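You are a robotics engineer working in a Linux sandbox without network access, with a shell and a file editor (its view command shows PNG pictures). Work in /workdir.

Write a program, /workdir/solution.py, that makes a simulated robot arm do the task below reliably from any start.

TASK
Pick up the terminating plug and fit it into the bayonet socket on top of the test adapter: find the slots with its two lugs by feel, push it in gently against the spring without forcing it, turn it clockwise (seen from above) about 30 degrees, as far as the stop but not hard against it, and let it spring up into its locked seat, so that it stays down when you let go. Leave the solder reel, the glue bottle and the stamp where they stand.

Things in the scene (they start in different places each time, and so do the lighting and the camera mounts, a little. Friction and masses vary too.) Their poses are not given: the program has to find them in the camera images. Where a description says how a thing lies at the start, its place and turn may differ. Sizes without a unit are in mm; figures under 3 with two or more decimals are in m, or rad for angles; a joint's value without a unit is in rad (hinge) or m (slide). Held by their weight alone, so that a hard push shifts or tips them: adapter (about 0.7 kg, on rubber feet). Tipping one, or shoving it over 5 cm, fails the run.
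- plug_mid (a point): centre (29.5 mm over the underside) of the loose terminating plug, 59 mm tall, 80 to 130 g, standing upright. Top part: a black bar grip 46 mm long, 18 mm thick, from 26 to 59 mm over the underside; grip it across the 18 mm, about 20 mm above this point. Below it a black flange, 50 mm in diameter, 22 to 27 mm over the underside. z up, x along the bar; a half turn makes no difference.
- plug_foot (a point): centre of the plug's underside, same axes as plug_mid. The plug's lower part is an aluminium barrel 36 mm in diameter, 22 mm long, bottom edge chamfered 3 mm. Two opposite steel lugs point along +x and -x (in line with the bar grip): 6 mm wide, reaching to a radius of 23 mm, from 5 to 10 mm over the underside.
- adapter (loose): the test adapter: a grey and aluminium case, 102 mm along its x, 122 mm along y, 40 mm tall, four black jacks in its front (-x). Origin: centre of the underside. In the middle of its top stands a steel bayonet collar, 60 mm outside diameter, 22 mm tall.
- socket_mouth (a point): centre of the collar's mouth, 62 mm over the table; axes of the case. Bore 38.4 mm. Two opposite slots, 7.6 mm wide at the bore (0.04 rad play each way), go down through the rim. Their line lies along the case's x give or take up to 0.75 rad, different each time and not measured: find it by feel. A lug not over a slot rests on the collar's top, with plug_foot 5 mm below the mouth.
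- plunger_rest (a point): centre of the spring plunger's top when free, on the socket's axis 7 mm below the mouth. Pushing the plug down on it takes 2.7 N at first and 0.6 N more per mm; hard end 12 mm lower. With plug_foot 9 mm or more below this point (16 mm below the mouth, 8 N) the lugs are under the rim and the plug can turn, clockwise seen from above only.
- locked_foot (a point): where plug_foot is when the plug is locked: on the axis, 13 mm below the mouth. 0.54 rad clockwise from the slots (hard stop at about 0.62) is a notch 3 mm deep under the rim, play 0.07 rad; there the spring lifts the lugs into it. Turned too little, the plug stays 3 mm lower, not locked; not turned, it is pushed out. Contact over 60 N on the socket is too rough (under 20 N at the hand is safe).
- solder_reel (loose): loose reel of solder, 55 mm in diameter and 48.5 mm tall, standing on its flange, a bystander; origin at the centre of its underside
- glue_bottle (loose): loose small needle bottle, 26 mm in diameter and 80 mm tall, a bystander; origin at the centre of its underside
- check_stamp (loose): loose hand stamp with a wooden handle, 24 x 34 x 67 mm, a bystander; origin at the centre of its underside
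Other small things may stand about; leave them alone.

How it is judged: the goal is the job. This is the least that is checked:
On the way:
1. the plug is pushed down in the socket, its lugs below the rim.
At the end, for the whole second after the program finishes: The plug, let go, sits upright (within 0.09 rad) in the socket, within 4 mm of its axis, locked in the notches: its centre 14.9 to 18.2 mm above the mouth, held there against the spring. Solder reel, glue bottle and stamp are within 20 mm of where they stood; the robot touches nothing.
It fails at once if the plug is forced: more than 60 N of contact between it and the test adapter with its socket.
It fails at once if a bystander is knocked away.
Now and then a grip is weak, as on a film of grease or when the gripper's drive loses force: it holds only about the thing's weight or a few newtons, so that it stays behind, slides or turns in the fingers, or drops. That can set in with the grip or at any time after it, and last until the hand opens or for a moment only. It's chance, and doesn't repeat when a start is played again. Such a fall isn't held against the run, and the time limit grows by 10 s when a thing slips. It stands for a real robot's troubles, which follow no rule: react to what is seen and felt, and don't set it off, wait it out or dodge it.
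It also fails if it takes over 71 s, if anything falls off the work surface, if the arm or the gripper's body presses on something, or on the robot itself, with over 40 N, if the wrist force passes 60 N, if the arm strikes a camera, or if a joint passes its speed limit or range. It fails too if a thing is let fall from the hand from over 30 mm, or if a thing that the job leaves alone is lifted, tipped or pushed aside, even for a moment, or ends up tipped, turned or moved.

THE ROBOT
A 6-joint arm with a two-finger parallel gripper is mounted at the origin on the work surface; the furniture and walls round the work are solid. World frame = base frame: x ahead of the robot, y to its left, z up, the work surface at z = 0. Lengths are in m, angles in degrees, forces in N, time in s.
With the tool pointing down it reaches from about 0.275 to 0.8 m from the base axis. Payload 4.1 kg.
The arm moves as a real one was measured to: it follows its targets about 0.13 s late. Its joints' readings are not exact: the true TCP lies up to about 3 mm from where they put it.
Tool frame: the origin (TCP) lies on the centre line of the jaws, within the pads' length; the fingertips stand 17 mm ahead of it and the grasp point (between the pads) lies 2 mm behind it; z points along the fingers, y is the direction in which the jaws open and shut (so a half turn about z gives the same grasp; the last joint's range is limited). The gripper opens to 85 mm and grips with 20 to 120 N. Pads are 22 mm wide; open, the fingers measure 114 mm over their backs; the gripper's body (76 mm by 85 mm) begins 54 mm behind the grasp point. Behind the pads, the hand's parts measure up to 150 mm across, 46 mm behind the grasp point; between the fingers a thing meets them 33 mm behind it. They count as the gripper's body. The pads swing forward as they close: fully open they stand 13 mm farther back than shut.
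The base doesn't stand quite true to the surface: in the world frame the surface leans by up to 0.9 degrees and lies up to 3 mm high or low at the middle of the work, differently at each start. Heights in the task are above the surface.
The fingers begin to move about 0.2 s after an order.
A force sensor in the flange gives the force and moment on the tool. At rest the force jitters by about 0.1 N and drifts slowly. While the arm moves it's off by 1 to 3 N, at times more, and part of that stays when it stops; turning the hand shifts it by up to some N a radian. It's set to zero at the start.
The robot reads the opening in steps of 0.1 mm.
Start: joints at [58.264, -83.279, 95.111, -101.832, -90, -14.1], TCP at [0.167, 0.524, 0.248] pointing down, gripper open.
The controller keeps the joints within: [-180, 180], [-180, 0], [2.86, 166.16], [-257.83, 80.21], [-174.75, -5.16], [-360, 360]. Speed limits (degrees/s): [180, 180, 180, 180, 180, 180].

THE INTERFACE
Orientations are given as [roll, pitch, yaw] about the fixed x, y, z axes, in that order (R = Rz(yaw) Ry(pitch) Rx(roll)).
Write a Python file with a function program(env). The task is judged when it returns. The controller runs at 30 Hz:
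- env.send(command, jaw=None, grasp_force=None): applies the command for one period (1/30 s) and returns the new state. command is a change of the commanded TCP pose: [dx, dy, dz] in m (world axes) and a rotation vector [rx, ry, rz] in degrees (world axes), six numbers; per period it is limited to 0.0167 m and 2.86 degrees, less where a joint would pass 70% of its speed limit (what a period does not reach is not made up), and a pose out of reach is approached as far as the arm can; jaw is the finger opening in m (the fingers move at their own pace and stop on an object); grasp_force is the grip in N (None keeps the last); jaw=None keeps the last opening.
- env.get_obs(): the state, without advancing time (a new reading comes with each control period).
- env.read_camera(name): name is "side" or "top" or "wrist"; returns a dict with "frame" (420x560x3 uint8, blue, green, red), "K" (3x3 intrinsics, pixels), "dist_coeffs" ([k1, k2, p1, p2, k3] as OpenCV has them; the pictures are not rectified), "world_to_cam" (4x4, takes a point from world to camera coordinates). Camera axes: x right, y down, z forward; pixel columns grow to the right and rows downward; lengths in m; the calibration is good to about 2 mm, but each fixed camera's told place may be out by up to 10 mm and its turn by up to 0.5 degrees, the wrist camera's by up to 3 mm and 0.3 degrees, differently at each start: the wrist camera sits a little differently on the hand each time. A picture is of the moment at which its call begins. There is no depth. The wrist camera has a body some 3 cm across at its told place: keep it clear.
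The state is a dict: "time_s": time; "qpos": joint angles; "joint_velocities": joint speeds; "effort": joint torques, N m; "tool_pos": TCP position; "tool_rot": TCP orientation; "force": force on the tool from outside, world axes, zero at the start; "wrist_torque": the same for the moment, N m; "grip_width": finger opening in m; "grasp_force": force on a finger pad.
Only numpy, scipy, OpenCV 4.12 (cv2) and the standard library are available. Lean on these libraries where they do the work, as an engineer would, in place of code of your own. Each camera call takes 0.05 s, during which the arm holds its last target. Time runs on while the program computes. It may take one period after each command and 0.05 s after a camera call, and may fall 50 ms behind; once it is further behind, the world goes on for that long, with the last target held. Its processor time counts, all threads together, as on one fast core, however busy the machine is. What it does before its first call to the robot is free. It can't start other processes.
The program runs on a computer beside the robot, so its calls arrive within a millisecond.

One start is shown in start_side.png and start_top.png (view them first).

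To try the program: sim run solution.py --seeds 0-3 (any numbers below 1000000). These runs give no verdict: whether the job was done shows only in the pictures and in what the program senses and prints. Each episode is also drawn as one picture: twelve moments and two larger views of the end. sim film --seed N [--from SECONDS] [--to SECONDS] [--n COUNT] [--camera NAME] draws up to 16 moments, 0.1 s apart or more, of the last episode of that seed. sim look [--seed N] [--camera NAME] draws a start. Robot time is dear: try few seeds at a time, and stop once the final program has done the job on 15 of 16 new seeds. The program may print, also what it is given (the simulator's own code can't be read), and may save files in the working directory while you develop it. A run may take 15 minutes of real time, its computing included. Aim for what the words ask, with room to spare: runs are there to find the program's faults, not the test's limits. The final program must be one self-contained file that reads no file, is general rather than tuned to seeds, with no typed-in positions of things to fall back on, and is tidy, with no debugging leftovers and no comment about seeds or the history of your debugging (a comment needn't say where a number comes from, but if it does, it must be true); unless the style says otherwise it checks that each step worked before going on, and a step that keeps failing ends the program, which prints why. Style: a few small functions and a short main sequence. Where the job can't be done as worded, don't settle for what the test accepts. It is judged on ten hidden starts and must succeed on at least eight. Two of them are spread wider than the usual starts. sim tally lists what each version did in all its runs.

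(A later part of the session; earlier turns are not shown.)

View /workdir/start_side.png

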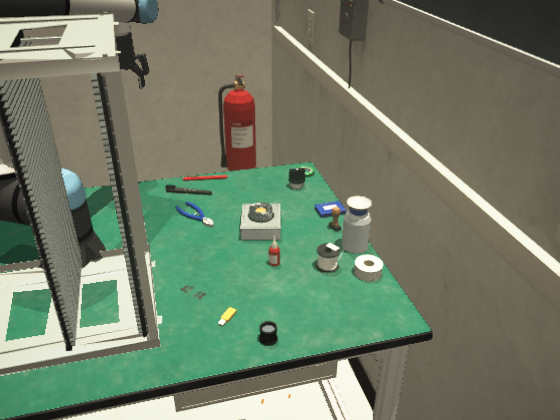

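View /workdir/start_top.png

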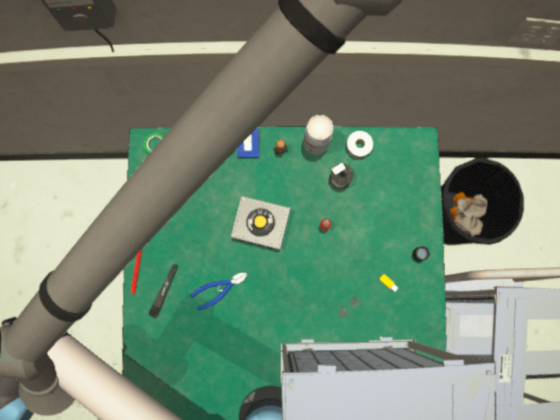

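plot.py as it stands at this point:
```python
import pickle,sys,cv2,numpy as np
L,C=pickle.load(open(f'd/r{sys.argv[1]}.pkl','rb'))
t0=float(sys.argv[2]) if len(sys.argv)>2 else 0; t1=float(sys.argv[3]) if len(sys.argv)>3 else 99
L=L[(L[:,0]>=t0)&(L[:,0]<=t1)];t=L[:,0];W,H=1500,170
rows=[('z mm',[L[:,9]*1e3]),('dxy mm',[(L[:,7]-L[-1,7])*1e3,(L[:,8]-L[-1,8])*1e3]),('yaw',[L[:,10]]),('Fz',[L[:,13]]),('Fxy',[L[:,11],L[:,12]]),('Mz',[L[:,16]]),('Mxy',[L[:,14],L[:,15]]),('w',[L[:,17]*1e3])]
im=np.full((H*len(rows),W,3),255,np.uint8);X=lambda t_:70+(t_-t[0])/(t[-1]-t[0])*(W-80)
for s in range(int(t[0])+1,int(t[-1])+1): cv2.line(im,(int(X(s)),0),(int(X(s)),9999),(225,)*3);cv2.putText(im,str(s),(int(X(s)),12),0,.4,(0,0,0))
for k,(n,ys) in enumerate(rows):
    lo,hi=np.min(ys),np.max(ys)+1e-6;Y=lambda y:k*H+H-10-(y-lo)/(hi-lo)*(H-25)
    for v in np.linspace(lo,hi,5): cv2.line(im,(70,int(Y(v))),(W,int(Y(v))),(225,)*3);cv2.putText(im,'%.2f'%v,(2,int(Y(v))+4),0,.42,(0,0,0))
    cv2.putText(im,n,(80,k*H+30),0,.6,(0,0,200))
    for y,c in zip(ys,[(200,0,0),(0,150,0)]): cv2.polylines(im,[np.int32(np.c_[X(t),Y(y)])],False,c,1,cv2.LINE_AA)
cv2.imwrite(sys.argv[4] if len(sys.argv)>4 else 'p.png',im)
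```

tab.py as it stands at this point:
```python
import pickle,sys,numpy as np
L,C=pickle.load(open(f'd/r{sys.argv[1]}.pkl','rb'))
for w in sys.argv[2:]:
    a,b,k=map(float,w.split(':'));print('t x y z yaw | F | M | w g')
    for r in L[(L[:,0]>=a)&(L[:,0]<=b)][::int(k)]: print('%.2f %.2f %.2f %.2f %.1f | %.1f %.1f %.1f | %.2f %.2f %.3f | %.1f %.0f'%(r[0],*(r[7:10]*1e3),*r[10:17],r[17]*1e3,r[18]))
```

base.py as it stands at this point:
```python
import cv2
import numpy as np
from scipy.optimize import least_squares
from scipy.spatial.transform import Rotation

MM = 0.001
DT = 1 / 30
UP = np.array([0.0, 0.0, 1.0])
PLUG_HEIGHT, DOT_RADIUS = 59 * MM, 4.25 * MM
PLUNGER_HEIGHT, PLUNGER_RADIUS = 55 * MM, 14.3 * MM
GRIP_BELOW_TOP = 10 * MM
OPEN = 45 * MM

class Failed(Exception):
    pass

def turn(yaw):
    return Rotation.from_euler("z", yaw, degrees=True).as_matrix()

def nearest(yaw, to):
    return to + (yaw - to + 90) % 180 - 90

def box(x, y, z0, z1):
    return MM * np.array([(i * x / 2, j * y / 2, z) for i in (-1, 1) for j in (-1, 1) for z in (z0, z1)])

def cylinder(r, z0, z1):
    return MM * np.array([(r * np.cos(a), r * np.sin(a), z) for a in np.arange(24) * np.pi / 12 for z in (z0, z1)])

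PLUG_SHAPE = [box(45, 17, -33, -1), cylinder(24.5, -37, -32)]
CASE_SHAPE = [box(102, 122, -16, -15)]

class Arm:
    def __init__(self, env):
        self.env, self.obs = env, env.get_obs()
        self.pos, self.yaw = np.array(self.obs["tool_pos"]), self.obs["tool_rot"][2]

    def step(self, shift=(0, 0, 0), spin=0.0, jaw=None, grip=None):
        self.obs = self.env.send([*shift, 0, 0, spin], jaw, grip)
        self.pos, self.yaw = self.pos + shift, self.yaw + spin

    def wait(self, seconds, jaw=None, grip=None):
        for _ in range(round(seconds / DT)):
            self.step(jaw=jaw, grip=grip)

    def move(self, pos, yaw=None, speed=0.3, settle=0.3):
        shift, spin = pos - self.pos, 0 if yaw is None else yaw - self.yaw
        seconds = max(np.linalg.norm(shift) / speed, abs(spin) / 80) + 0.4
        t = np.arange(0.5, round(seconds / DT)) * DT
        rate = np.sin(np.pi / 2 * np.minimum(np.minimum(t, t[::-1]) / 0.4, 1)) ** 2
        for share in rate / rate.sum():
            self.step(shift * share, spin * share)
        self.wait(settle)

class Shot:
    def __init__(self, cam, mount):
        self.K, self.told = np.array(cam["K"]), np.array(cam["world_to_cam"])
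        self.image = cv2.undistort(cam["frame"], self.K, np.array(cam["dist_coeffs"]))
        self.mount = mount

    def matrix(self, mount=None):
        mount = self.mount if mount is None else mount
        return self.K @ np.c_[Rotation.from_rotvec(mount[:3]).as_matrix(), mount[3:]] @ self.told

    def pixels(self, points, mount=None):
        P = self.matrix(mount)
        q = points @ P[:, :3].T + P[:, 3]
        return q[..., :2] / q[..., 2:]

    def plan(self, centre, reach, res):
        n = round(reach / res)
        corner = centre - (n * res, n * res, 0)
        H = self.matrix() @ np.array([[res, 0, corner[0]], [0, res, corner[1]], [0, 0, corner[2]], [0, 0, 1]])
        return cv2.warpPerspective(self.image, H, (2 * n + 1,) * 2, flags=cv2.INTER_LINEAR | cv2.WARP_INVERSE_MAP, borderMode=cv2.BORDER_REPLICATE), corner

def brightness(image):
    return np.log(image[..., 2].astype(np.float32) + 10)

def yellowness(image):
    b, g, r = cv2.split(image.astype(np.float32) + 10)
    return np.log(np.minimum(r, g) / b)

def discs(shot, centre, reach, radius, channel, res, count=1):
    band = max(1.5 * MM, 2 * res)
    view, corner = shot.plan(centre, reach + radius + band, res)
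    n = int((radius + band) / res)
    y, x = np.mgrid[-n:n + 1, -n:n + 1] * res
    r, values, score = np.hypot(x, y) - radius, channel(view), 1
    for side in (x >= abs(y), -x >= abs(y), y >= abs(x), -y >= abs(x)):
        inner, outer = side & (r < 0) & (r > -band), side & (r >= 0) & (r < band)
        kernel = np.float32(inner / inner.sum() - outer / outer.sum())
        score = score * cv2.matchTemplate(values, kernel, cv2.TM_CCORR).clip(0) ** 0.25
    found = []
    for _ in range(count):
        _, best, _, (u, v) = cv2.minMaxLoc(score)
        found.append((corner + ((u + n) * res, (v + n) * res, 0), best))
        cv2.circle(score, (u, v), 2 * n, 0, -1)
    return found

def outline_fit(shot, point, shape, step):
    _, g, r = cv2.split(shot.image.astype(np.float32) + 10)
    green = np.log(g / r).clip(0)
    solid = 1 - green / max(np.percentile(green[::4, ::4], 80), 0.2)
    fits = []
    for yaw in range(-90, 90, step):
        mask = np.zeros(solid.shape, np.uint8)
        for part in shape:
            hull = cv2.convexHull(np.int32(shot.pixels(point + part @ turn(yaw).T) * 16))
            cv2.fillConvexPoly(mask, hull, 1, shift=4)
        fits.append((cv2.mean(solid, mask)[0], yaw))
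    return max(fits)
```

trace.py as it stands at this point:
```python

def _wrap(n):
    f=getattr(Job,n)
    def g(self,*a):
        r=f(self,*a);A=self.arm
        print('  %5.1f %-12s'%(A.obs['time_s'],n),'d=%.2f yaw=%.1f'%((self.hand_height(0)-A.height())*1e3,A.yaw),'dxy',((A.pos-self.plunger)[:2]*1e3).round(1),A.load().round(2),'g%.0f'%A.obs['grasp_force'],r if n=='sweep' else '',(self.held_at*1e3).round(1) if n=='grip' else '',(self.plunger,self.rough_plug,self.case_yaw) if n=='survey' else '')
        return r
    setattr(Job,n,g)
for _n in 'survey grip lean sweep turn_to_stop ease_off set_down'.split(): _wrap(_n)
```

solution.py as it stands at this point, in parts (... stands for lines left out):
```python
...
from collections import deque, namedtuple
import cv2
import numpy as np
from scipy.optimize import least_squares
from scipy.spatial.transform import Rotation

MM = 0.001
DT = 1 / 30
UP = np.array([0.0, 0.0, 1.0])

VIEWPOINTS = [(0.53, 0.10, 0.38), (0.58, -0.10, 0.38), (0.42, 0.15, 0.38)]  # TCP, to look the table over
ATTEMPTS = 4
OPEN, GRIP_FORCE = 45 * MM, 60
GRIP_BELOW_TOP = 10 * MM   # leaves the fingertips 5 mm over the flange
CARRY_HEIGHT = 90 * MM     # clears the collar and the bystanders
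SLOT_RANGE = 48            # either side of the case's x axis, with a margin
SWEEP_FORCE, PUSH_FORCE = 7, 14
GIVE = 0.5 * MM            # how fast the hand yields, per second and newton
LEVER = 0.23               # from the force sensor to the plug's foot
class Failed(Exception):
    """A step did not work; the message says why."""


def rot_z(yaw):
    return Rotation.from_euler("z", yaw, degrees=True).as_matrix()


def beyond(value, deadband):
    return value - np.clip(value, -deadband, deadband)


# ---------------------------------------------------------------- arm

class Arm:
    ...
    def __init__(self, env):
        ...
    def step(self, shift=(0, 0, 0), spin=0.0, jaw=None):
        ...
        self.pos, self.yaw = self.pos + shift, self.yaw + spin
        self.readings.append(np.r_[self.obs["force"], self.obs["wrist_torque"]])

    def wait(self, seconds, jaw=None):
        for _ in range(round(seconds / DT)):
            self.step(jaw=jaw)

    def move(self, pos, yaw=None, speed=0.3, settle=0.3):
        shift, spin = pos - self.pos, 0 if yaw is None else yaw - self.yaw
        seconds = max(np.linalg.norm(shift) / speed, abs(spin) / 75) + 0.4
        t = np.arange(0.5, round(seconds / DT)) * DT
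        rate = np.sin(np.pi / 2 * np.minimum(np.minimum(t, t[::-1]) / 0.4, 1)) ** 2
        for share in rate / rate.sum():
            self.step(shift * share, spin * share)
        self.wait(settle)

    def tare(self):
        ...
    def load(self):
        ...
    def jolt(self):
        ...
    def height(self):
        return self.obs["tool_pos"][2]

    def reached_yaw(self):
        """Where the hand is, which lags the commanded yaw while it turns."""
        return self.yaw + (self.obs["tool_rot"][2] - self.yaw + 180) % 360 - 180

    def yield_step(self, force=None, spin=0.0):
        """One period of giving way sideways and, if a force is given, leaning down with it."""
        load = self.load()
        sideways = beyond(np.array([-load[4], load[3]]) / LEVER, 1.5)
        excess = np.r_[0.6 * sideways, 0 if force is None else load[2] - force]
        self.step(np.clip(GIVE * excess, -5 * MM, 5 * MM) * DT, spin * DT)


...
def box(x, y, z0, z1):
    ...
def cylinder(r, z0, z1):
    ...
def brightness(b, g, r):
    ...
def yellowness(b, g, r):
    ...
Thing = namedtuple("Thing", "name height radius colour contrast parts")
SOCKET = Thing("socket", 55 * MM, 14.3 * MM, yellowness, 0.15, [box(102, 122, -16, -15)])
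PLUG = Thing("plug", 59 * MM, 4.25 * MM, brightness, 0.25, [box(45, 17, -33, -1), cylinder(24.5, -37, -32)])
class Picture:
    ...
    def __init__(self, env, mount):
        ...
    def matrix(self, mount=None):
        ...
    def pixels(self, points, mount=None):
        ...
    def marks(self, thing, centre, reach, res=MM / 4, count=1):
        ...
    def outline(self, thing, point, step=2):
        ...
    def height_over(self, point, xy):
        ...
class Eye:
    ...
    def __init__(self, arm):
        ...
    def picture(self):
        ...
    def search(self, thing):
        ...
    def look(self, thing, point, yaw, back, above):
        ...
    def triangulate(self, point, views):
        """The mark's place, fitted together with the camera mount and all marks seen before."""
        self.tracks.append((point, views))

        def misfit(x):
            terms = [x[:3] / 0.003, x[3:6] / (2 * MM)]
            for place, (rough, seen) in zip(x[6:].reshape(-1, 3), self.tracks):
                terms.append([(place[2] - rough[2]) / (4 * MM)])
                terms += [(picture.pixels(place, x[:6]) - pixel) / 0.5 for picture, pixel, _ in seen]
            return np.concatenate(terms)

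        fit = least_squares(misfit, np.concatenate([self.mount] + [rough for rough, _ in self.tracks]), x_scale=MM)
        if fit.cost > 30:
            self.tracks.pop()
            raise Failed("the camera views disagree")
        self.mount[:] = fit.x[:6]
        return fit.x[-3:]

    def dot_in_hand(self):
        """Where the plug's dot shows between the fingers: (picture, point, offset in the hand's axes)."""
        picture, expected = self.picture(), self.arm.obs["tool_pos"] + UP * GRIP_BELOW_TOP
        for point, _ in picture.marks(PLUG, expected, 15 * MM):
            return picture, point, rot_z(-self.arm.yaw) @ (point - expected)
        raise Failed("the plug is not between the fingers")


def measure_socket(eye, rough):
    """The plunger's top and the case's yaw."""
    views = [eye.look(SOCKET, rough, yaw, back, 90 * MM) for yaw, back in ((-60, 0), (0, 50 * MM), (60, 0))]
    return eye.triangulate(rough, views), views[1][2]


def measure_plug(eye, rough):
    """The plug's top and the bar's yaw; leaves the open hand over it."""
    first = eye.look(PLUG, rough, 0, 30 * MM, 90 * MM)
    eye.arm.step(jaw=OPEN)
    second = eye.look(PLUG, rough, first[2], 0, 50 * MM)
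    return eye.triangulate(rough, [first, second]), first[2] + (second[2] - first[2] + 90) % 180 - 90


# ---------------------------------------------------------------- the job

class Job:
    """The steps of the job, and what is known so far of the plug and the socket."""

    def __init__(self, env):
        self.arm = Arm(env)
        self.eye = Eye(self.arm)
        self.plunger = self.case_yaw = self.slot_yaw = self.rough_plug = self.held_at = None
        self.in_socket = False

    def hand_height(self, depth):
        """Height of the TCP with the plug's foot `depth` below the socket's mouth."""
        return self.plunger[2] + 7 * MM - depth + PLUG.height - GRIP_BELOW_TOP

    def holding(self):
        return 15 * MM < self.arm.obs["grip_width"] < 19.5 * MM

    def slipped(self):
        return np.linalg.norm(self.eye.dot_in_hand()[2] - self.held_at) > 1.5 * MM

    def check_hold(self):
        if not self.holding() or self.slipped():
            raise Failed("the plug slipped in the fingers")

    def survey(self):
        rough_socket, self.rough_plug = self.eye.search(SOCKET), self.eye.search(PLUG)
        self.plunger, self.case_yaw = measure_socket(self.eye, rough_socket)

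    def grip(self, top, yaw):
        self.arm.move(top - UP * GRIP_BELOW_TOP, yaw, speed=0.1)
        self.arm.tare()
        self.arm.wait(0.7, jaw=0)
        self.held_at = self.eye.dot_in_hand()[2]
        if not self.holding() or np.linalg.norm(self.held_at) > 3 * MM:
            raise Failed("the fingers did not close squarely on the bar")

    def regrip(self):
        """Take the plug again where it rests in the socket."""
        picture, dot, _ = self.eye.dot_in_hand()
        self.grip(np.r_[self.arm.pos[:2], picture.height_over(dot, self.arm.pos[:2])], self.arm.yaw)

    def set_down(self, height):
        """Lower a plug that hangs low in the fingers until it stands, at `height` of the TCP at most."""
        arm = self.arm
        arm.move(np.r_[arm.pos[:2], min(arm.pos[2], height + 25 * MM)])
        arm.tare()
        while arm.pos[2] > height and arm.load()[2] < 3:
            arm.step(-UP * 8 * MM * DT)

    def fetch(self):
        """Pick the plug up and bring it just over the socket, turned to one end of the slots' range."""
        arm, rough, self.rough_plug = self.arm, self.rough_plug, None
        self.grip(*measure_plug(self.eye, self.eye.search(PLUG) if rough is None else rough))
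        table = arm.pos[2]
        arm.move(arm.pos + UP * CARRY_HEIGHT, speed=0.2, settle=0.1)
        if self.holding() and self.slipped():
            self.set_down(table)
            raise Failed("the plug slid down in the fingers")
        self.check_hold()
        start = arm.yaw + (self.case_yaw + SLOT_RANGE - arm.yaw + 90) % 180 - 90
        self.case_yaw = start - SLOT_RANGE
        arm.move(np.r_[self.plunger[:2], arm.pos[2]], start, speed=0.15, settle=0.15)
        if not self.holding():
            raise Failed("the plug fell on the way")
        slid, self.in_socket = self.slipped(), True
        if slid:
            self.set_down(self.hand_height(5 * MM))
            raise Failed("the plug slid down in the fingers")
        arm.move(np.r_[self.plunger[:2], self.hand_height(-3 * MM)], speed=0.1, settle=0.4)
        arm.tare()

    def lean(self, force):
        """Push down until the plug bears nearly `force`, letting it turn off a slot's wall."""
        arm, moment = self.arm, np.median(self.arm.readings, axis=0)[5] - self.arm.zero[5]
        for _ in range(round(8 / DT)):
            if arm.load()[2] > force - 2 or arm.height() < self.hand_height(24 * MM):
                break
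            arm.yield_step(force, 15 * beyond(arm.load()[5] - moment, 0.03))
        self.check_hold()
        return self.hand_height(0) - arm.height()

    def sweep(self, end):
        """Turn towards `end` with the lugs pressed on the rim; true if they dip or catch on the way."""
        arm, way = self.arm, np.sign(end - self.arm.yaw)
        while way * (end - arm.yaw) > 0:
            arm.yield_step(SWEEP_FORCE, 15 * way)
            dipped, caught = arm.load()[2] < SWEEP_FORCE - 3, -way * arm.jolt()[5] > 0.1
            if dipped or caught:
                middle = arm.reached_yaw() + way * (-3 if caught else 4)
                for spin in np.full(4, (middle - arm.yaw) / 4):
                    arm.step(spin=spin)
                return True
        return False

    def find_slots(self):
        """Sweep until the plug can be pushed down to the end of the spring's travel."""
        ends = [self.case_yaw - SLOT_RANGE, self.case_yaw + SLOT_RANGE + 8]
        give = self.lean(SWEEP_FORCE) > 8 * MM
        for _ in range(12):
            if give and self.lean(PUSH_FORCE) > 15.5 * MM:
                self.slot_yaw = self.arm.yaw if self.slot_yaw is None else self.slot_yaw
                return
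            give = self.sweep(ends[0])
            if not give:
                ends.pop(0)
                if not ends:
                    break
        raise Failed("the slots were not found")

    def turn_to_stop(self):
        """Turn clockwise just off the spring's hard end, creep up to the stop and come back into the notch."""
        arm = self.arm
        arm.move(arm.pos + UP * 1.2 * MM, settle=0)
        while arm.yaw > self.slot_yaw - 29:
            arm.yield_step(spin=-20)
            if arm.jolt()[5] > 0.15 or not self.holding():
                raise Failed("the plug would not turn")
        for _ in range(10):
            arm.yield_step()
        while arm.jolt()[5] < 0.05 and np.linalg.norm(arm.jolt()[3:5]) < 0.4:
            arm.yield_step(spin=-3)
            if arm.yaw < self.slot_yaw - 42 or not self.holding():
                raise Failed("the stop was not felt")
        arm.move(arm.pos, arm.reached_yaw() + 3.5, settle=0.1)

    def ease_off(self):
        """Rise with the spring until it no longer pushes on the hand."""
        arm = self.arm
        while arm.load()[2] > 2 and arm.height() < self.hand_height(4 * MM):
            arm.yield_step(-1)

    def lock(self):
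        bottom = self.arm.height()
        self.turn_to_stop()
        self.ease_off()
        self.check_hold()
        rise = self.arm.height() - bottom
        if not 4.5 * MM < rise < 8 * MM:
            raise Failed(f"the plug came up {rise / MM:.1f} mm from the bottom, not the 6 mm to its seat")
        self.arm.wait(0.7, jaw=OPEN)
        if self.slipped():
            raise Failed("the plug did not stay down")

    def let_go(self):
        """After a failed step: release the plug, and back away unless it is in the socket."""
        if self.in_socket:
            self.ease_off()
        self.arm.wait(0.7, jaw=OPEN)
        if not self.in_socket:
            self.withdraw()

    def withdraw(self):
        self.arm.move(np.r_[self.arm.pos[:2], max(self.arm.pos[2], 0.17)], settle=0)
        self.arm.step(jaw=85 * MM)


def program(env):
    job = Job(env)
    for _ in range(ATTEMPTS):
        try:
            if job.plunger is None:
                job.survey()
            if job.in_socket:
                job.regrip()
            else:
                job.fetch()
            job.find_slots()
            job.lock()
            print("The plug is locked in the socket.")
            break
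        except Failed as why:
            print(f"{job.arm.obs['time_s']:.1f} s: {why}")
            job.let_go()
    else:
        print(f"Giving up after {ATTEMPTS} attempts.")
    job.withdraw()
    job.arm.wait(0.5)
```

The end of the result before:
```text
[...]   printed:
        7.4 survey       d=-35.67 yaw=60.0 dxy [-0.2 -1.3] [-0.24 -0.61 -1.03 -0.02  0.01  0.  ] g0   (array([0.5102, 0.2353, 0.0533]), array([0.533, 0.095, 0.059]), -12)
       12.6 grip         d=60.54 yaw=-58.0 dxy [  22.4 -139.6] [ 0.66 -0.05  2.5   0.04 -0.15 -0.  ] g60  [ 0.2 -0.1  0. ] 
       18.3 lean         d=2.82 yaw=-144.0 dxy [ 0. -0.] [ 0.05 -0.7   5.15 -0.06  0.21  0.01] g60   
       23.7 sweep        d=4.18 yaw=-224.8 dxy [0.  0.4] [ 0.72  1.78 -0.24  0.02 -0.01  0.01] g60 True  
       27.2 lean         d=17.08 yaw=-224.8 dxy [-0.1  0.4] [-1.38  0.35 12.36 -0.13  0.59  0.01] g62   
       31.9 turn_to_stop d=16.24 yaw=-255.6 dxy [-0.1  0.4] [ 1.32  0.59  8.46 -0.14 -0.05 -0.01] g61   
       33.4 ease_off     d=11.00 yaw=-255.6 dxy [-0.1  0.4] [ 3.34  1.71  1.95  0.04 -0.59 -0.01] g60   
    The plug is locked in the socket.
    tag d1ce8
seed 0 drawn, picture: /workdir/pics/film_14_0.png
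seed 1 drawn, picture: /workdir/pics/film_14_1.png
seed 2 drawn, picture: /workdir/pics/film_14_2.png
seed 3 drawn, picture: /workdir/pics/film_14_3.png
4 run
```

```bash
cd /workdir; python3 plot.py d1ce8 15 36 p.png; python3 tab.py 94fd1 11.4:13.3:2
```

View /workdir/p.png

View /workdir/pics/film_14_3.png

```text
t x y z yaw | F | M | w g
11.42 468.07 171.34 51.57 -24.0 | 3.3 -7.9 -0.4 | -0.26 -0.11 -0.075 | 45.0 0
11.48 468.06 171.34 51.57 -24.0 | 3.4 -7.4 -0.6 | -0.26 -0.11 -0.070 | 45.0 0
11.55 468.06 171.34 51.56 -24.0 | 3.8 -7.2 -0.3 | -0.26 -0.11 -0.068 | 45.0 0
11.62 468.06 171.34 51.56 -24.0 | 3.3 -7.5 -0.8 | -0.26 -0.12 -0.074 | 36.7 0
11.68 468.07 171.34 51.56 -24.0 | 3.6 -7.2 -0.3 | -0.26 -0.11 -0.067 | 26.8 0
11.75 468.10 171.35 51.59 -24.0 | -0.7 -9.2 17.4 | -0.47 1.00 -0.063 | 17.2 53
11.82 468.22 171.36 51.73 -24.0 | 3.8 -7.6 1.3 | -0.22 -0.17 -0.072 | 17.0 60
11.88 468.22 171.36 51.73 -24.0 | 3.4 -7.4 1.8 | -0.21 -0.17 -0.075 | 17.0 60
11.95 468.23 171.37 51.73 -24.0 | 3.8 -7.3 1.5 | -0.17 -0.14 -0.062 | 17.0 60
12.02 468.17 171.37 51.69 -24.0 | 3.8 -7.8 -0.7 | -0.24 -0.20 -0.075 | 17.6 26
12.13 468.10 171.36 51.60 -24.0 | 3.5 -7.4 -0.2 | -0.19 -0.15 -0.078 | 17.9 4
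12.20 468.08 171.36 51.63 -24.0 | 4.0 -7.3 -0.6 | -0.22 -0.16 -0.071 | 17.9 4
12.27 467.99 171.34 52.10 -24.0 | 3.1 -7.2 -1.3 | -0.19 -0.14 -0.067 | 17.9 4
12.33 467.92 171.33 54.04 -24.0 | 4.3 -6.3 -0.4 | -0.17 -0.16 -0.072 | 17.9 3
12.40 467.87 171.33 58.43 -24.0 | 3.0 -6.5 -3.0 | -0.20 -0.15 -0.068 | 17.9 3
12.47 467.89 171.32 65.74 -24.0 | 3.7 -5.7 -1.1 | -0.24 -0.15 -0.070 | 17.9 2
12.53 467.98 171.31 75.72 -24.0 | 3.9 -4.7 -0.9 | -0.29 -0.12 -0.074 | 17.9 3
12.60 468.13 171.33 87.46 -24.0 | 4.9 -5.9 -0.1 | -0.25 -0.14 -0.081 | 11.5 0
12.67 468.25 171.35 99.94 -24.0 | 2.7 -7.9 -1.4 | -0.24 -0.13 -0.072 | 1.2 0
12.73 468.33 171.37 112.20 -24.0 | 3.3 -7.9 0.3 | -0.25 -0.13 -0.067 | 0.0 0
12.80 468.39 171.38 123.09 -24.0 | 3.8 -6.5 -0.0 | -0.24 -0.16 -0.082 | 0.0 0
12.87 468.38 171.38 131.55 -24.0 | 3.5 -7.6 0.1 | -0.26 -0.13 -0.083 | 0.0 0
12.93 468.34 171.38 137.08 -24.0 | 4.2 -7.5 0.1 | -0.26 -0.13 -0.082 | 0.0 0
13.00 468.27 171.38 139.95 -24.0 | 4.7 -7.5 -0.0 | -0.24 -0.14 -0.073 | 0.0 0
13.07 468.18 171.36 141.06 -24.0 | 5.1 -6.9 -0.2 | -0.25 -0.15 -0.085 | 0.0 0
13.13 468.12 171.35 141.41 -24.0 | 4.2 -7.0 0.0 | -0.25 -0.14 -0.067 | 0.0 0
13.20 468.09 171.35 141.52 -24.0 | 4.5 -7.0 -0.2 | -0.25 -0.16 -0.071 | 0.0 0
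13.27 468.08 171.34 141.55 -24.0 | 4.2 -7.2 -0.7 | -0.25 -0.14 -0.079 | 0.0 0
```

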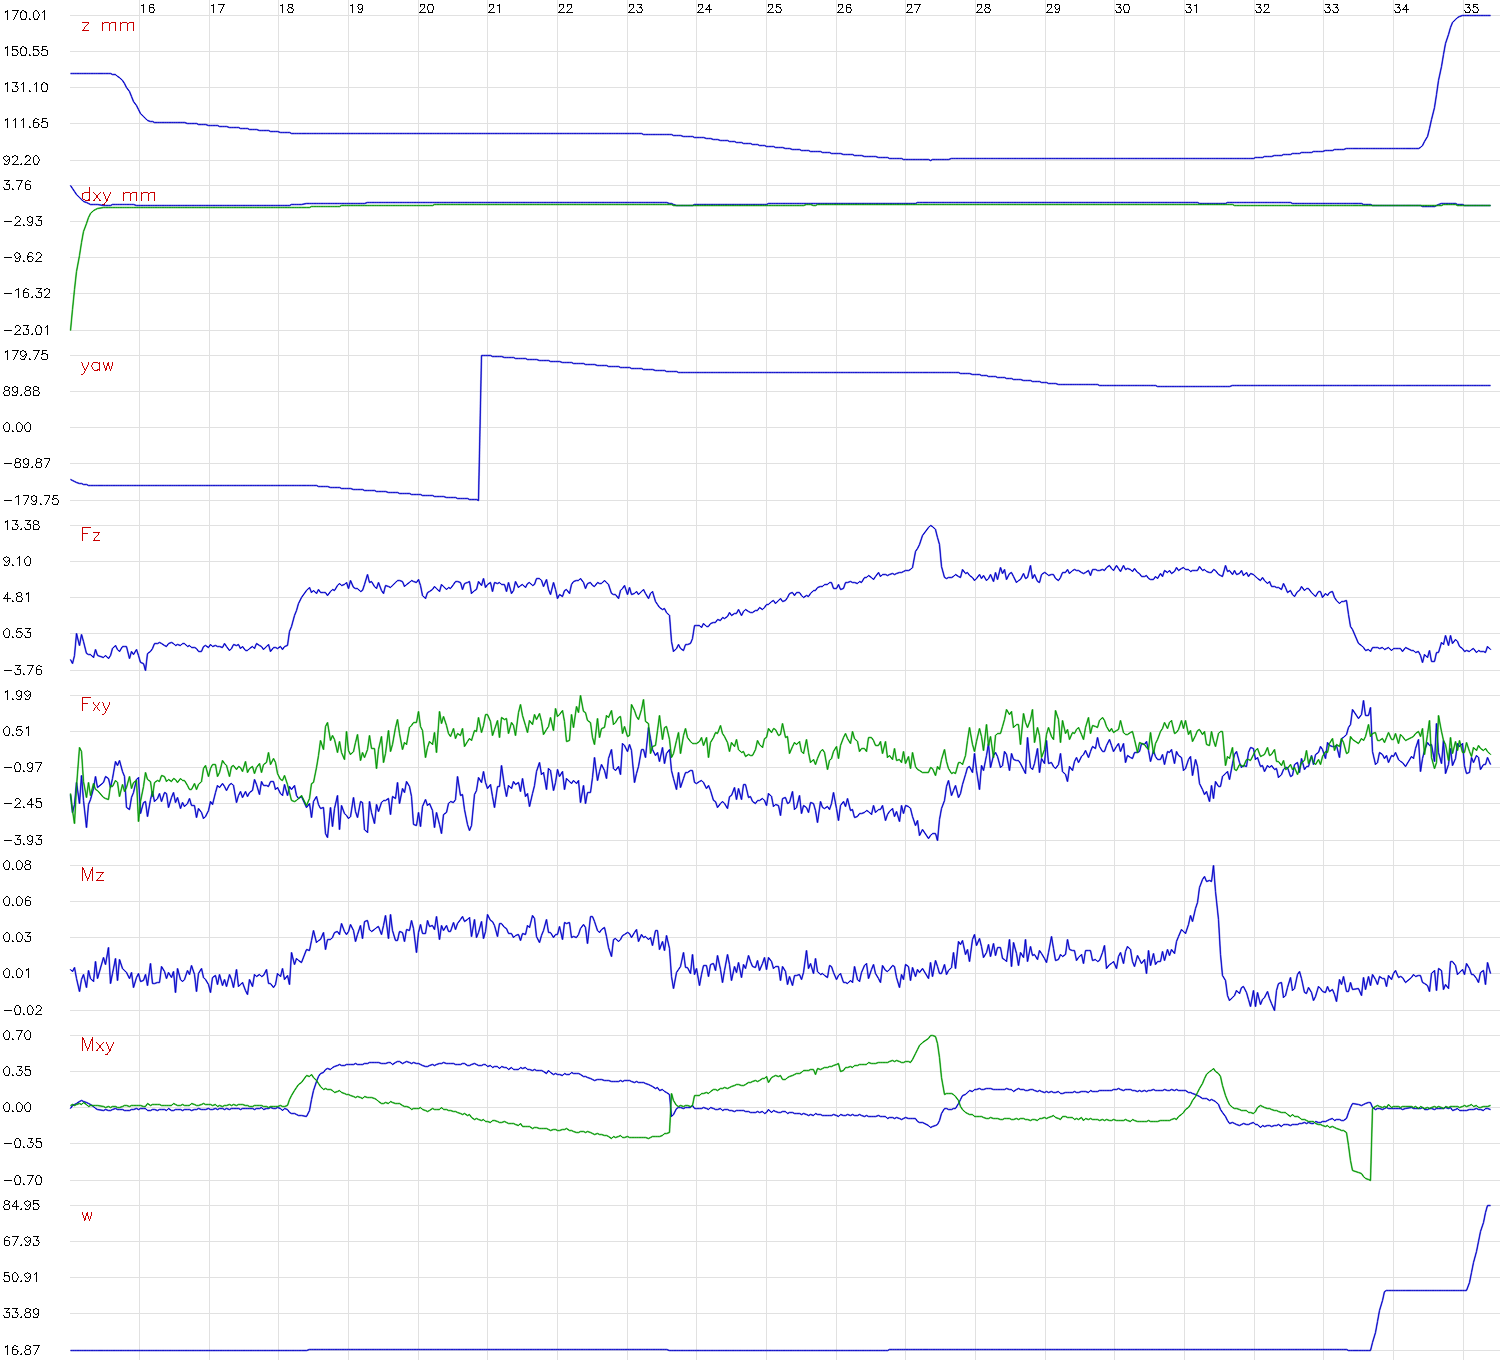

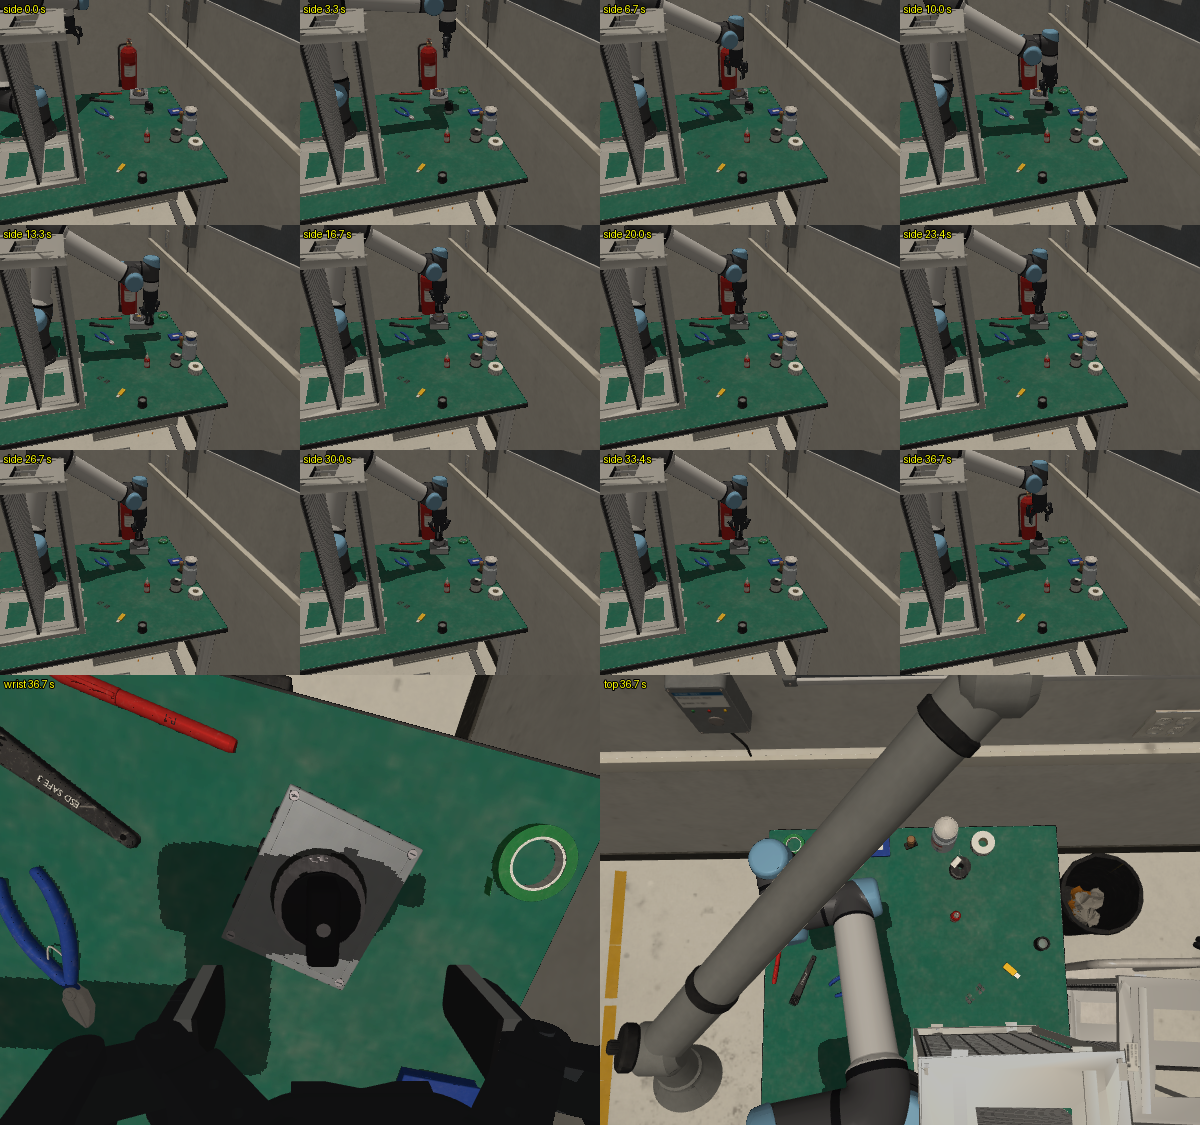

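```bash
cd /workdir; python3 - <<'E'
s=open('solution.py').read()
def rep(a,b):
    global s
    assert s.count(a)==1,a
    s=s.replace(a,b)
rep("[(0.53, 0.10, 0.38), (0.58, -0.10, 0.38), (0.42, 0.15, 0.38)]","[(0.53, 0.10, 0.38), (0.43, 0.12, 0.38), (0.58, 0.20, 0.38)]")
rep("OPEN, GRIP_FORCE = 45 * MM, 60","WIDE, OPEN, GRIP_FORCE = 85 * MM, 38 * MM, 60")
rep('''def beyond(''','''def nearest(yaw, to):
    """The yaw, give or take half turns, that lies nearest `to`."""
    return to + (yaw - to + 90) % 180 - 90


def beyond(''')
rep('''speed=0.3, settle=0.3):
''','''speed=0.3, settle=0.3, as_long_as=lambda: True):
''')
rep('''            self.step(shift * share, spin * share)
''','''            if not as_long_as():
                break
            self.step(shift * share, spin * share)
''')
rep('''    def yield_step(''','''    def grip_is_firm(self):
        return 15 * MM < self.obs["grip_width"] < 19.5 * MM and self.obs["grasp_force"] > 0.6 * GRIP_FORCE

    def yield_step(''')
rep('''            self.tracks.pop()
''','')
a=s.index('    def dot_in_hand');
s=s[:a]+'''    def dot_in_hand(self):
        """How far the plug's dot shows off its place between the fingers, in the hand's axes; inf if unseen."""
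        expected = self.arm.obs["tool_pos"] + UP * GRIP_BELOW_TOP
        marks = self.picture().marks(PLUG, expected, 10 * MM)
        return rot_z(-self.arm.yaw) @ (marks[0][0] - expected) if marks else np.full(3, np.inf)


def measure_socket(eye, rough):
    """The plunger's top and the case's yaw."""
    views = [eye.look(SOCKET, rough, yaw, back, 95 * MM) for yaw, back in ((-60, 0), (0, 50 * MM), (60, 0))]
    return eye.triangulate(rough, views), views[1][2]


def measure_plug(eye, rough, towards):
    """The plug's top and the bar's yaw nearest `towards`; leaves the open hand over it."""
    first = eye.look(PLUG, rough, 30, 30 * MM, 100 * MM)
    eye.arm.step(jaw=OPEN)
    second = eye.look(PLUG, rough, nearest(first[2], towards), 0, 65 * MM)
    return eye.triangulate(rough, [first, second]), nearest(second[2], eye.arm.yaw)


# ---------------------------------------------------------------- the job

class Job:
    """The steps of the job, and what is known so far of the plug and the socket."""

    def __init__(self, env):
        self.arm = Arm(env)
        self.eye = self.plunger = self.case_yaw = self.slot_yaw = self.held_at = None
        self.rest_height = np.inf  # of the TCP, with the held plug standing on what is below it
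        self.at_socket = False

    def hand_height(self, depth):
        """Height of the TCP with the plug's foot `depth` below the socket's mouth."""
        return self.plunger[2] + 7 * MM - depth + PLUG.height - GRIP_BELOW_TOP

    def plug_shift(self):
        return np.linalg.norm(self.eye.dot_in_hand() - self.held_at)

    def check_hold(self):
        if not self.arm.grip_is_firm() or self.plug_shift() > 1.5 * MM:
            raise Failed("the grip is weak or the plug has slipped")

    def feel(self, force=None, spin=0.0):
        if not self.arm.grip_is_firm():
            raise Failed("the grip has weakened")
        self.arm.yield_step(force, spin)

    def grip(self, top, yaw):
        arm = self.arm
        arm.move(top - UP * GRIP_BELOW_TOP, yaw, speed=0.1)
        arm.tare()
        self.rest_height = arm.pos[2]
        for _ in range(2):
            arm.wait(0.7, jaw=0)
            self.held_at = self.eye.dot_in_hand()
            if arm.grip_is_firm() and np.linalg.norm(self.held_at) < 3 * MM:
                return
            arm.wait(0.6, jaw=OPEN)
        raise Failed("the fingers do not close firmly on the bar")

    def pick_up(self):
        """Find the socket and the plug, and lift the plug."""
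        arm = self.arm
        self.eye, self.at_socket, self.slot_yaw = Eye(arm), False, None
        rough_socket, rough_plug = self.eye.search(SOCKET), self.eye.search(PLUG)
        self.plunger, self.case_yaw = measure_socket(self.eye, rough_socket)
        self.grip(*measure_plug(self.eye, rough_plug, self.case_yaw + SLOT_RANGE))
        arm.move(arm.pos + UP * CARRY_HEIGHT, speed=0.2, settle=0.1, as_long_as=arm.grip_is_firm)
        self.check_hold()

    def carry(self):
        """Bring the plug just over the socket's mouth, turned to one end of the slots' range."""
        arm = self.arm
        arm.move(np.r_[self.plunger[:2], arm.pos[2]], self.case_yaw + SLOT_RANGE, speed=0.2, settle=0.15)
        self.at_socket, self.rest_height = True, self.hand_height(5 * MM)
        self.check_hold()
        arm.move(np.r_[self.plunger[:2], self.hand_height(-3 * MM)], speed=0.1, as_long_as=arm.grip_is_firm)
        self.check_hold()
        arm.tare()

    def regrip_in_socket(self):
        """Take the plug again if an earlier attempt left it in the socket."""
        if not self.at_socket:
            return False
        picture, axis = self.eye.picture(), self.arm.pos[:2]
        marks = picture.marks(PLUG, np.r_[axis, self.hand_height(9 * MM) + GRIP_BELOW_TOP], 10 * MM)
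        if marks:
            self.grip(np.r_[axis, picture.height_over(marks[0][0], axis)], self.arm.yaw)
            self.rest_height = self.hand_height(5 * MM)
        return bool(marks)

    def lean(self, force):
        """Push down with nearly `force`, letting the plug turn off a slot's wall; returns its depth."""
        arm, moment = self.arm, np.median(self.arm.readings, axis=0)[5] - self.arm.zero[5]
        for _ in range(round(8 / DT)):
            if arm.load()[2] > force - 2 or arm.height() < self.hand_height(24 * MM):
                break
            self.feel(force, 15 * beyond(arm.load()[5] - moment, 0.03))
        self.check_hold()
        return self.hand_height(0) - arm.height()

    def sweep(self, end):
        """Turn towards `end` with the lugs pressed on the rim; true if they dip or catch on the way."""
        arm, way, self.slot_yaw = self.arm, np.sign(end - self.arm.yaw), None
        while way * (end - arm.yaw) > 0:
            self.feel(SWEEP_FORCE, 15 * way)
            dipped, caught = arm.load()[2] < SWEEP_FORCE - 3, -way * arm.jolt()[5] > 0.1
            if dipped or caught:
                middle = arm.reached_yaw() + way * (-3 if caught else 4)
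                for spin in np.full(4, (middle - arm.yaw) / 4):
                    arm.step(spin=spin)
                return True
        return False

    def insert(self):
        """Sweep for the slots until the plug can be pushed down to the end of the spring's travel."""
        ends = [self.case_yaw - SLOT_RANGE, self.case_yaw + SLOT_RANGE + 8]
        gives = self.lean(SWEEP_FORCE) > 8 * MM
        for _ in range(12):
            if gives and self.lean(PUSH_FORCE) > 13 * MM:
                self.slot_yaw = self.arm.yaw if self.slot_yaw is None else self.slot_yaw
                return
            gives = self.sweep(ends[0])
            if not gives:
                ends.pop(0)
                if not ends:
                    break
        raise Failed("the slots were not found")

    def turn_to_stop(self):
        """Turn clockwise just off the spring's hard end, creep up to the stop and come back under the notch."""
        arm = self.arm
        arm.move(arm.pos + UP * 1.2 * MM, settle=0)
        while arm.yaw > self.slot_yaw - 29:
            self.feel(spin=-20)
            if arm.jolt()[5] > 0.15:
                raise Failed("the plug would not turn")
        for _ in range(10):
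            self.feel()
        while arm.jolt()[5] < 0.05 and np.linalg.norm(arm.jolt()[3:5]) < 0.4:
            self.feel(spin=-3)
            if arm.yaw < self.slot_yaw - 42:
                raise Failed("the stop was not felt")
        arm.move(arm.pos, arm.reached_yaw() + 3.5, settle=0.1)

    def ease_off(self):
        """Rise with the spring until it no longer pushes on the hand."""
        while self.arm.load()[2] > 2 and self.arm.height() < self.rest_height + MM:
            self.arm.yield_step(-1)

    def lock(self):
        """Turn the plug, let it rise into its seat, and let go."""
        bottom = self.arm.height()
        self.turn_to_stop()
        self.ease_off()
        self.check_hold()
        rise = self.arm.height() - bottom
        if not 4.5 * MM < rise < 8 * MM:
            raise Failed(f"the plug came up {rise / MM:.1f} mm from the bottom, not the 6 mm to its seat")
        self.arm.wait(0.7, jaw=OPEN)
        if self.plug_shift() > 2.5 * MM:
            raise Failed("the plug did not stay down")

    def let_go(self):
        """After a failed step: open the hand, but not on a plug that hangs free or is held against the spring."""
        arm = self.arm
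        if arm.grip_is_empty():
            pass
        elif arm.pos[2] > self.rest_height + 4 * MM:
            arm.move(np.r_[arm.pos[:2], min(arm.pos[2], self.rest_height + 27 * MM)])
            arm.tare()
            while arm.pos[2] > self.rest_height and arm.load()[2] < 3 and not arm.grip_is_empty():
                arm.step(-UP * 8 * MM * DT)
        elif self.at_socket:
            self.ease_off()
        arm.wait(0.7, jaw=OPEN)

    def withdraw(self):
        self.arm.move(np.r_[self.arm.pos[:2], max(self.arm.pos[2], 0.17)], settle=0)
        self.arm.step(jaw=WIDE)


def program(env):
    job = Job(env)
    for _ in range(ATTEMPTS):
        try:
            if not job.regrip_in_socket():
                job.withdraw()
                job.pick_up()
                job.carry()
            job.insert()
            job.lock()
            print("The plug is locked in the socket.")
            break
        except Failed as why:
            print(f"{job.arm.obs['time_s']:.1f} s: {why}")
            job.let_go()
    else:
        print(f"Giving up after {ATTEMPTS} attempts.")
    job.withdraw()
    job.arm.wait(0.5)
'''
rep('''        if arm.grip_is_empty():
            pass
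        elif arm.pos[2] > self.rest_height + 4 * MM:''','''        if arm.holds_something() and arm.pos[2] > self.rest_height + 4 * MM:''')
rep("and not arm.grip_is_empty():","and arm.holds_something():")
rep('''    def grip_is_firm(''','''    def holds_something(self):
        return 5 * MM < self.obs["grip_width"] < OPEN - 2 * MM

    def grip_is_firm(''')
open('solution.py','w').write(s)
E
sed -i "s/'survey grip lean sweep turn_to_stop ease_off set_down'/'grip carry lean sweep turn_to_stop ease_off let_go'/; s/(self.held_at\*1e3).round(1) if n=='grip' else '',.*/((self.held_at*1e3).round(1),self.plunger,A.pos,self.case_yaw) if n=='grip' else '')/" trace.py
python3 - <<'E'
import pickle,glob,cv2,numpy as np
o=pickle.load(open(sorted(glob.glob('/workdir/d/s*.pkl'))[0],'rb'))
cv2.imwrite('/workdir/m.png',np.hstack([cv2.resize(o[i]['frame'],None,fx=1.5,fy=1.5) for i in (0,1)]))
E
cat solution.py trace.py log.py > dev.py; sim run dev.py --seeds 4-9
```

View /workdir/m.png

```text
seed 4: ran (54.52 s)
  peaks (forces smoothed over 0.04 s; joint_speed as a share of its limit): {'wrist_N': 14.04, 'joint_speed': 0.43}
  printed:
       13.5 grip         d=62.22 yaw=-44.0 dxy [229.  195.6] [ 0.22  0.2   1.67 -0.03 -0.03 -0.  ] g60  (array([ 0.2, -0.2,  0. ]), array([ 0.4275, -0.0187,  0.0548]), array([0.6565, 0.1769, 0.0483]), -10)
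    14.1 s: the grip is weak or the plug has slipped
       18.7 let_go       d=59.95 yaw=-44.0 dxy [229.  195.6] [ 0.23 -0.09  1.04 -0.01 -0.01  0.  ] g0  
       31.5 grip         d=62.24 yaw=-44.0 dxy [229.8 195.8] [ 0.19 -0.3   1.62 -0.03  0.    0.01] g61  (array([ 0.2, -0.2,  0. ]), array([ 0.4275, -0.0187,  0.0548]), array([0.6572, 0.1771, 0.0483]), -10)
       35.6 carry        d=-2.93 yaw=38.0 dxy [ 0. -0.] [-0.02  0.05 -0.14 -0.    0.    0.  ] g60  
       37.6 lean         d=3.06 yaw=38.0 dxy [ 0. -0.] [-0.4   0.81  5.1   0.08  0.31 -0.01] g61  
       40.6 sweep        d=3.79 yaw=-6.8 dxy [ 0. -0.] [ 1.26  2.3   0.58  0.11 -0.03 -0.03] g60 True 
       44.5 lean         d=17.09 yaw=-6.8 dxy [-0.3 -0. ] [-1.04  3.5  13.08  0.39  0.72 -0.04] g62  
       49.8 turn_to_stop d=16.13 yaw=-39.5 dxy [-0.3 -0. ] [ 2.43  3.31  9.48  0.17  0.   -0.06] g61  
       51.2 ease_off     d=10.92 yaw=-39.5 dxy [-0.3 -0. ] [ 5.17  3.16  1.85  0.03 -0.49 -0.05] g61  
    The plug is locked in the socket.
    tag afe21
seed 5: ran (33.32 s)
  peaks (forces smoothed over 0.04 s; joint_speed as a share of its limit): {'wrist_N': 12.52, 'joint_speed': 0.45}
  printed:
       12.8 grip         d=62.46 yaw=-20.0 dxy [  42.4 -200.2] [-0.34 -0.22  2.1   0.03 -0.08  0.03] g61  (array([-0.1, -0.3,  0. ]), array([0.5143, 0.1561, 0.0535]), array([ 0.5567, -0.0441,  0.0469]), -16)
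       16.5 carry        d=-2.91 yaw=32.0 dxy [0. 0.] [ 0.14 -0.03 -0.03  0.   -0.01 -0.  ] g60  
       18.9 lean         d=3.84 yaw=32.0 dxy [0. 0.] [-0.92 -0.31  5.   -0.19  0.18 -0.03] g61  
       19.1 sweep        d=4.32 yaw=28.0 dxy [0. 0.] [-0.89  0.6   0.6   0.08  0.07 -0.01] g60 True 
       23.2 lean         d=16.78 yaw=28.0 dxy [-0.1  0. ] [-2.02  0.17 12.55  0.12  0.47 -0.  ] g62  
       28.6 turn_to_stop d=15.85 yaw=-5.3 dxy [-0.1  0. ] [ 0.69 -0.55  9.91  0.08 -0.13 -0.08] g62  
       30.1 ease_off     d=10.55 yaw=-5.3 dxy [-0.  0.] [ 1.88 -1.19  1.29  0.01 -0.55 -0.05] g60  
    The plug is locked in the socket.
    tag ca1d5
seed 6: ran (37.55 s)
  peaks (forces smoothed over 0.04 s; joint_speed as a share of its limit): {'wrist_N': 13.62, 'joint_speed': 0.45}
  printed:
       12.6 grip         d=61.19 yaw=54.0 dxy [125.1 160.6] [ 0.23 -0.32  2.12  0.04 -0.02 -0.01] g60  (array([0., 0., 0.]), array([ 0.4536, -0.073 ,  0.0567]), array([0.5787, 0.0876, 0.0513]), -6)
       16.2 carry        d=-2.95 yaw=42.0 dxy [ 0. -0.] [ 0.18 -0.11  0.07 -0.   -0.    0.  ] g60  
       18.2 lean         d=3.42 yaw=42.0 dxy [ 0. -0.] [-0.66  1.21  6.15  0.16  0.36  0.  ] g61  
       23.5 sweep        d=4.12 yaw=-36.8 dxy [-0.  -0.2] [-0.06 -3.68 -0.34 -0.12  0.    0.16] g60 True 
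       27.3 lean         d=17.36 yaw=-36.8 dxy [-0.4 -0.2] [-1.34 -3.13 12.84  0.22  0.61  0.16] g62  
       32.9 turn_to_stop d=16.43 yaw=-70.6 dxy [-0.4 -0.2] [-1.27 -3.51  8.8   0.02  0.18  0.16] g61  
       34.3 ease_off     d=11.19 yaw=-70.6 dxy [-0.4 -0.2] [ 1.67 -5.73  0.88 -0.27 -0.49  0.19] g60  
    The plug is locked in the socket.
    tag f5e1c
seed 7: ran (35.05 s)
  peaks (forces smoothed over 0.04 s; joint_speed as a share of its limit): {'wrist_N': 12.54, 'joint_speed': 0.44}
  printed:
       12.6 grip         d=61.34 yaw=-20.0 dxy [  45.3 -118.2] [-0.16 -0.07  2.44  0.09 -0.07 -0.  ] g60  (array([0., 0., 0.]), array([0.4471, 0.1521, 0.0553]), array([0.4924, 0.0339, 0.0498]), 12)
       16.3 carry        d=-2.93 yaw=60.0 dxy [ 0. -0.] [-0.07  0.08 -0.26 -0.    0.   -0.  ] g60  
       18.2 lean         d=3.03 yaw=60.0 dxy [ 0. -0.] [-0.78 -0.91  5.24  0.    0.22  0.01] g60  
       21.7 sweep        d=4.02 yaw=8.2 dxy [0. 0.] [ 0.72 -2.16  0.16 -0.07 -0.   -0.02] g60 True 
       25.3 lean         d=17.15 yaw=8.2 dxy [-0.  0.] [-1.37 -2.02 12.37  0.07  0.44 -0.01] g61  
       30.3 turn_to_stop d=16.15 yaw=-23.7 dxy [-0.  0.] [-1.02 -2.61  9.2  -0.01 -0.06 -0.05] g61  
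       31.8 ease_off     d=10.98 yaw=-23.7 dxy [-0.  0.] [ 0.49 -2.7   1.99 -0.02 -0.37 -0.04] g60  
    The plug is locked in the socket.
    tag 94d5d
seed 8: ran (35.92 s)
  peaks (forces smoothed over 0.04 s; joint_speed as a share of its limit): {'wrist_N': 13.55, 'joint_speed': 0.44}
  printed:
       12.6 grip         d=61.57 yaw=52.0 dxy [ 23.9 229.8] [-0.03  0.01  1.95  0.05 -0.05 -0.  ] g60  (array([0. , 0.4, 0. ]), array([ 0.4511, -0.0478,  0.0547]), array([0.475, 0.182, 0.049]), -4)
       16.4 carry        d=-2.94 yaw=44.0 dxy [ 0. -0.] [-0.06 -0.08  0.04  0.   -0.   -0.  ] g59  
       18.6 lean         d=4.12 yaw=44.0 dxy [ 0. -0.] [ 0.34  1.09  5.16  0.09  0.25 -0.01] g60  
       21.9 sweep        d=4.96 yaw=-5.3 dxy [ 0. -0.] [-0.59  3.7   0.23  0.    0.01 -0.02] g60 True 
       25.7 lean         d=18.12 yaw=-5.3 dxy [-0.1 -0. ] [-1.25  5.   12.57  0.19  0.53 -0.03] g61  
       31.1 turn_to_stop d=17.18 yaw=-38.6 dxy [-0.1 -0. ] [ 1.68  6.54  8.69  0.    0.1  -0.02] g61  
       32.6 ease_off     d=11.93 yaw=-38.6 dxy [-0.1 -0. ] [ 2.26  5.69  1.68 -0.16 -0.35  0.01] g60  
    The plug is locked in the socket.
    tag 107da
seed 9: ran (37.02 s)
  peaks (forces smoothed over 0.04 s; joint_speed as a share of its limit): {'wrist_N': 13.22, 'joint_speed': 0.45}
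  printed:
       13.5 grip         d=59.67 yaw=100.0 dxy [  44.1 -284.6] [-0.12 -0.73  1.63 -0.04 -0.06  0.01] g60  (array([-0.2,  0. ,  0. ]), array([0.5291, 0.2622, 0.0524]), array([ 0.5732, -0.0224,  0.0486]), 14)
       17.6 carry        d=-2.91 yaw=62.0 dxy [ 0. -0.] [ 0.05  0.08 -0.07 -0.    0.   -0.  ] g60  
       19.7 lean         d=3.64 yaw=62.0 dxy [ 0. -0.] [-0.67  0.13  5.54 -0.12  0.21  0.  ] g61  
       23.3 sweep        d=4.72 yaw=9.2 dxy [ 0. -0.] [-2.39 -0.74 -0.43  0.01 -0.02  0.03] g60 True 
       26.9 lean         d=17.63 yaw=9.2 dxy [-0. -0.] [-3.76 -1.15 12.44 -0.26  0.51  0.03] g62  
       32.0 turn_to_stop d=16.83 yaw=-23.2 dxy [-0. -0.] [-3.05 -0.46  7.72 -0.05  0.13  0.04] g61  
       33.8 ease_off     d=11.43 yaw=-23.2 dxy [-0. -0.] [-1.7  -0.68  1.59  0.07 -0.33  0.06] g60  
    The plug is locked in the socket.
    tag de116
seed 4 drawn, picture: /workdir/pics/film_20_4.png
seed 5 drawn, picture: /workdir/pics/film_20_5.png
seed 6 drawn, picture: /workdir/pics/film_20_6.png
seed 7 drawn, picture: /workdir/pics/film_20_7.png
seed 8 drawn, picture: /workdir/pics/film_20_8.png
seed 9 drawn, picture: /workdir/pics/film_20_9.png
6 run
```

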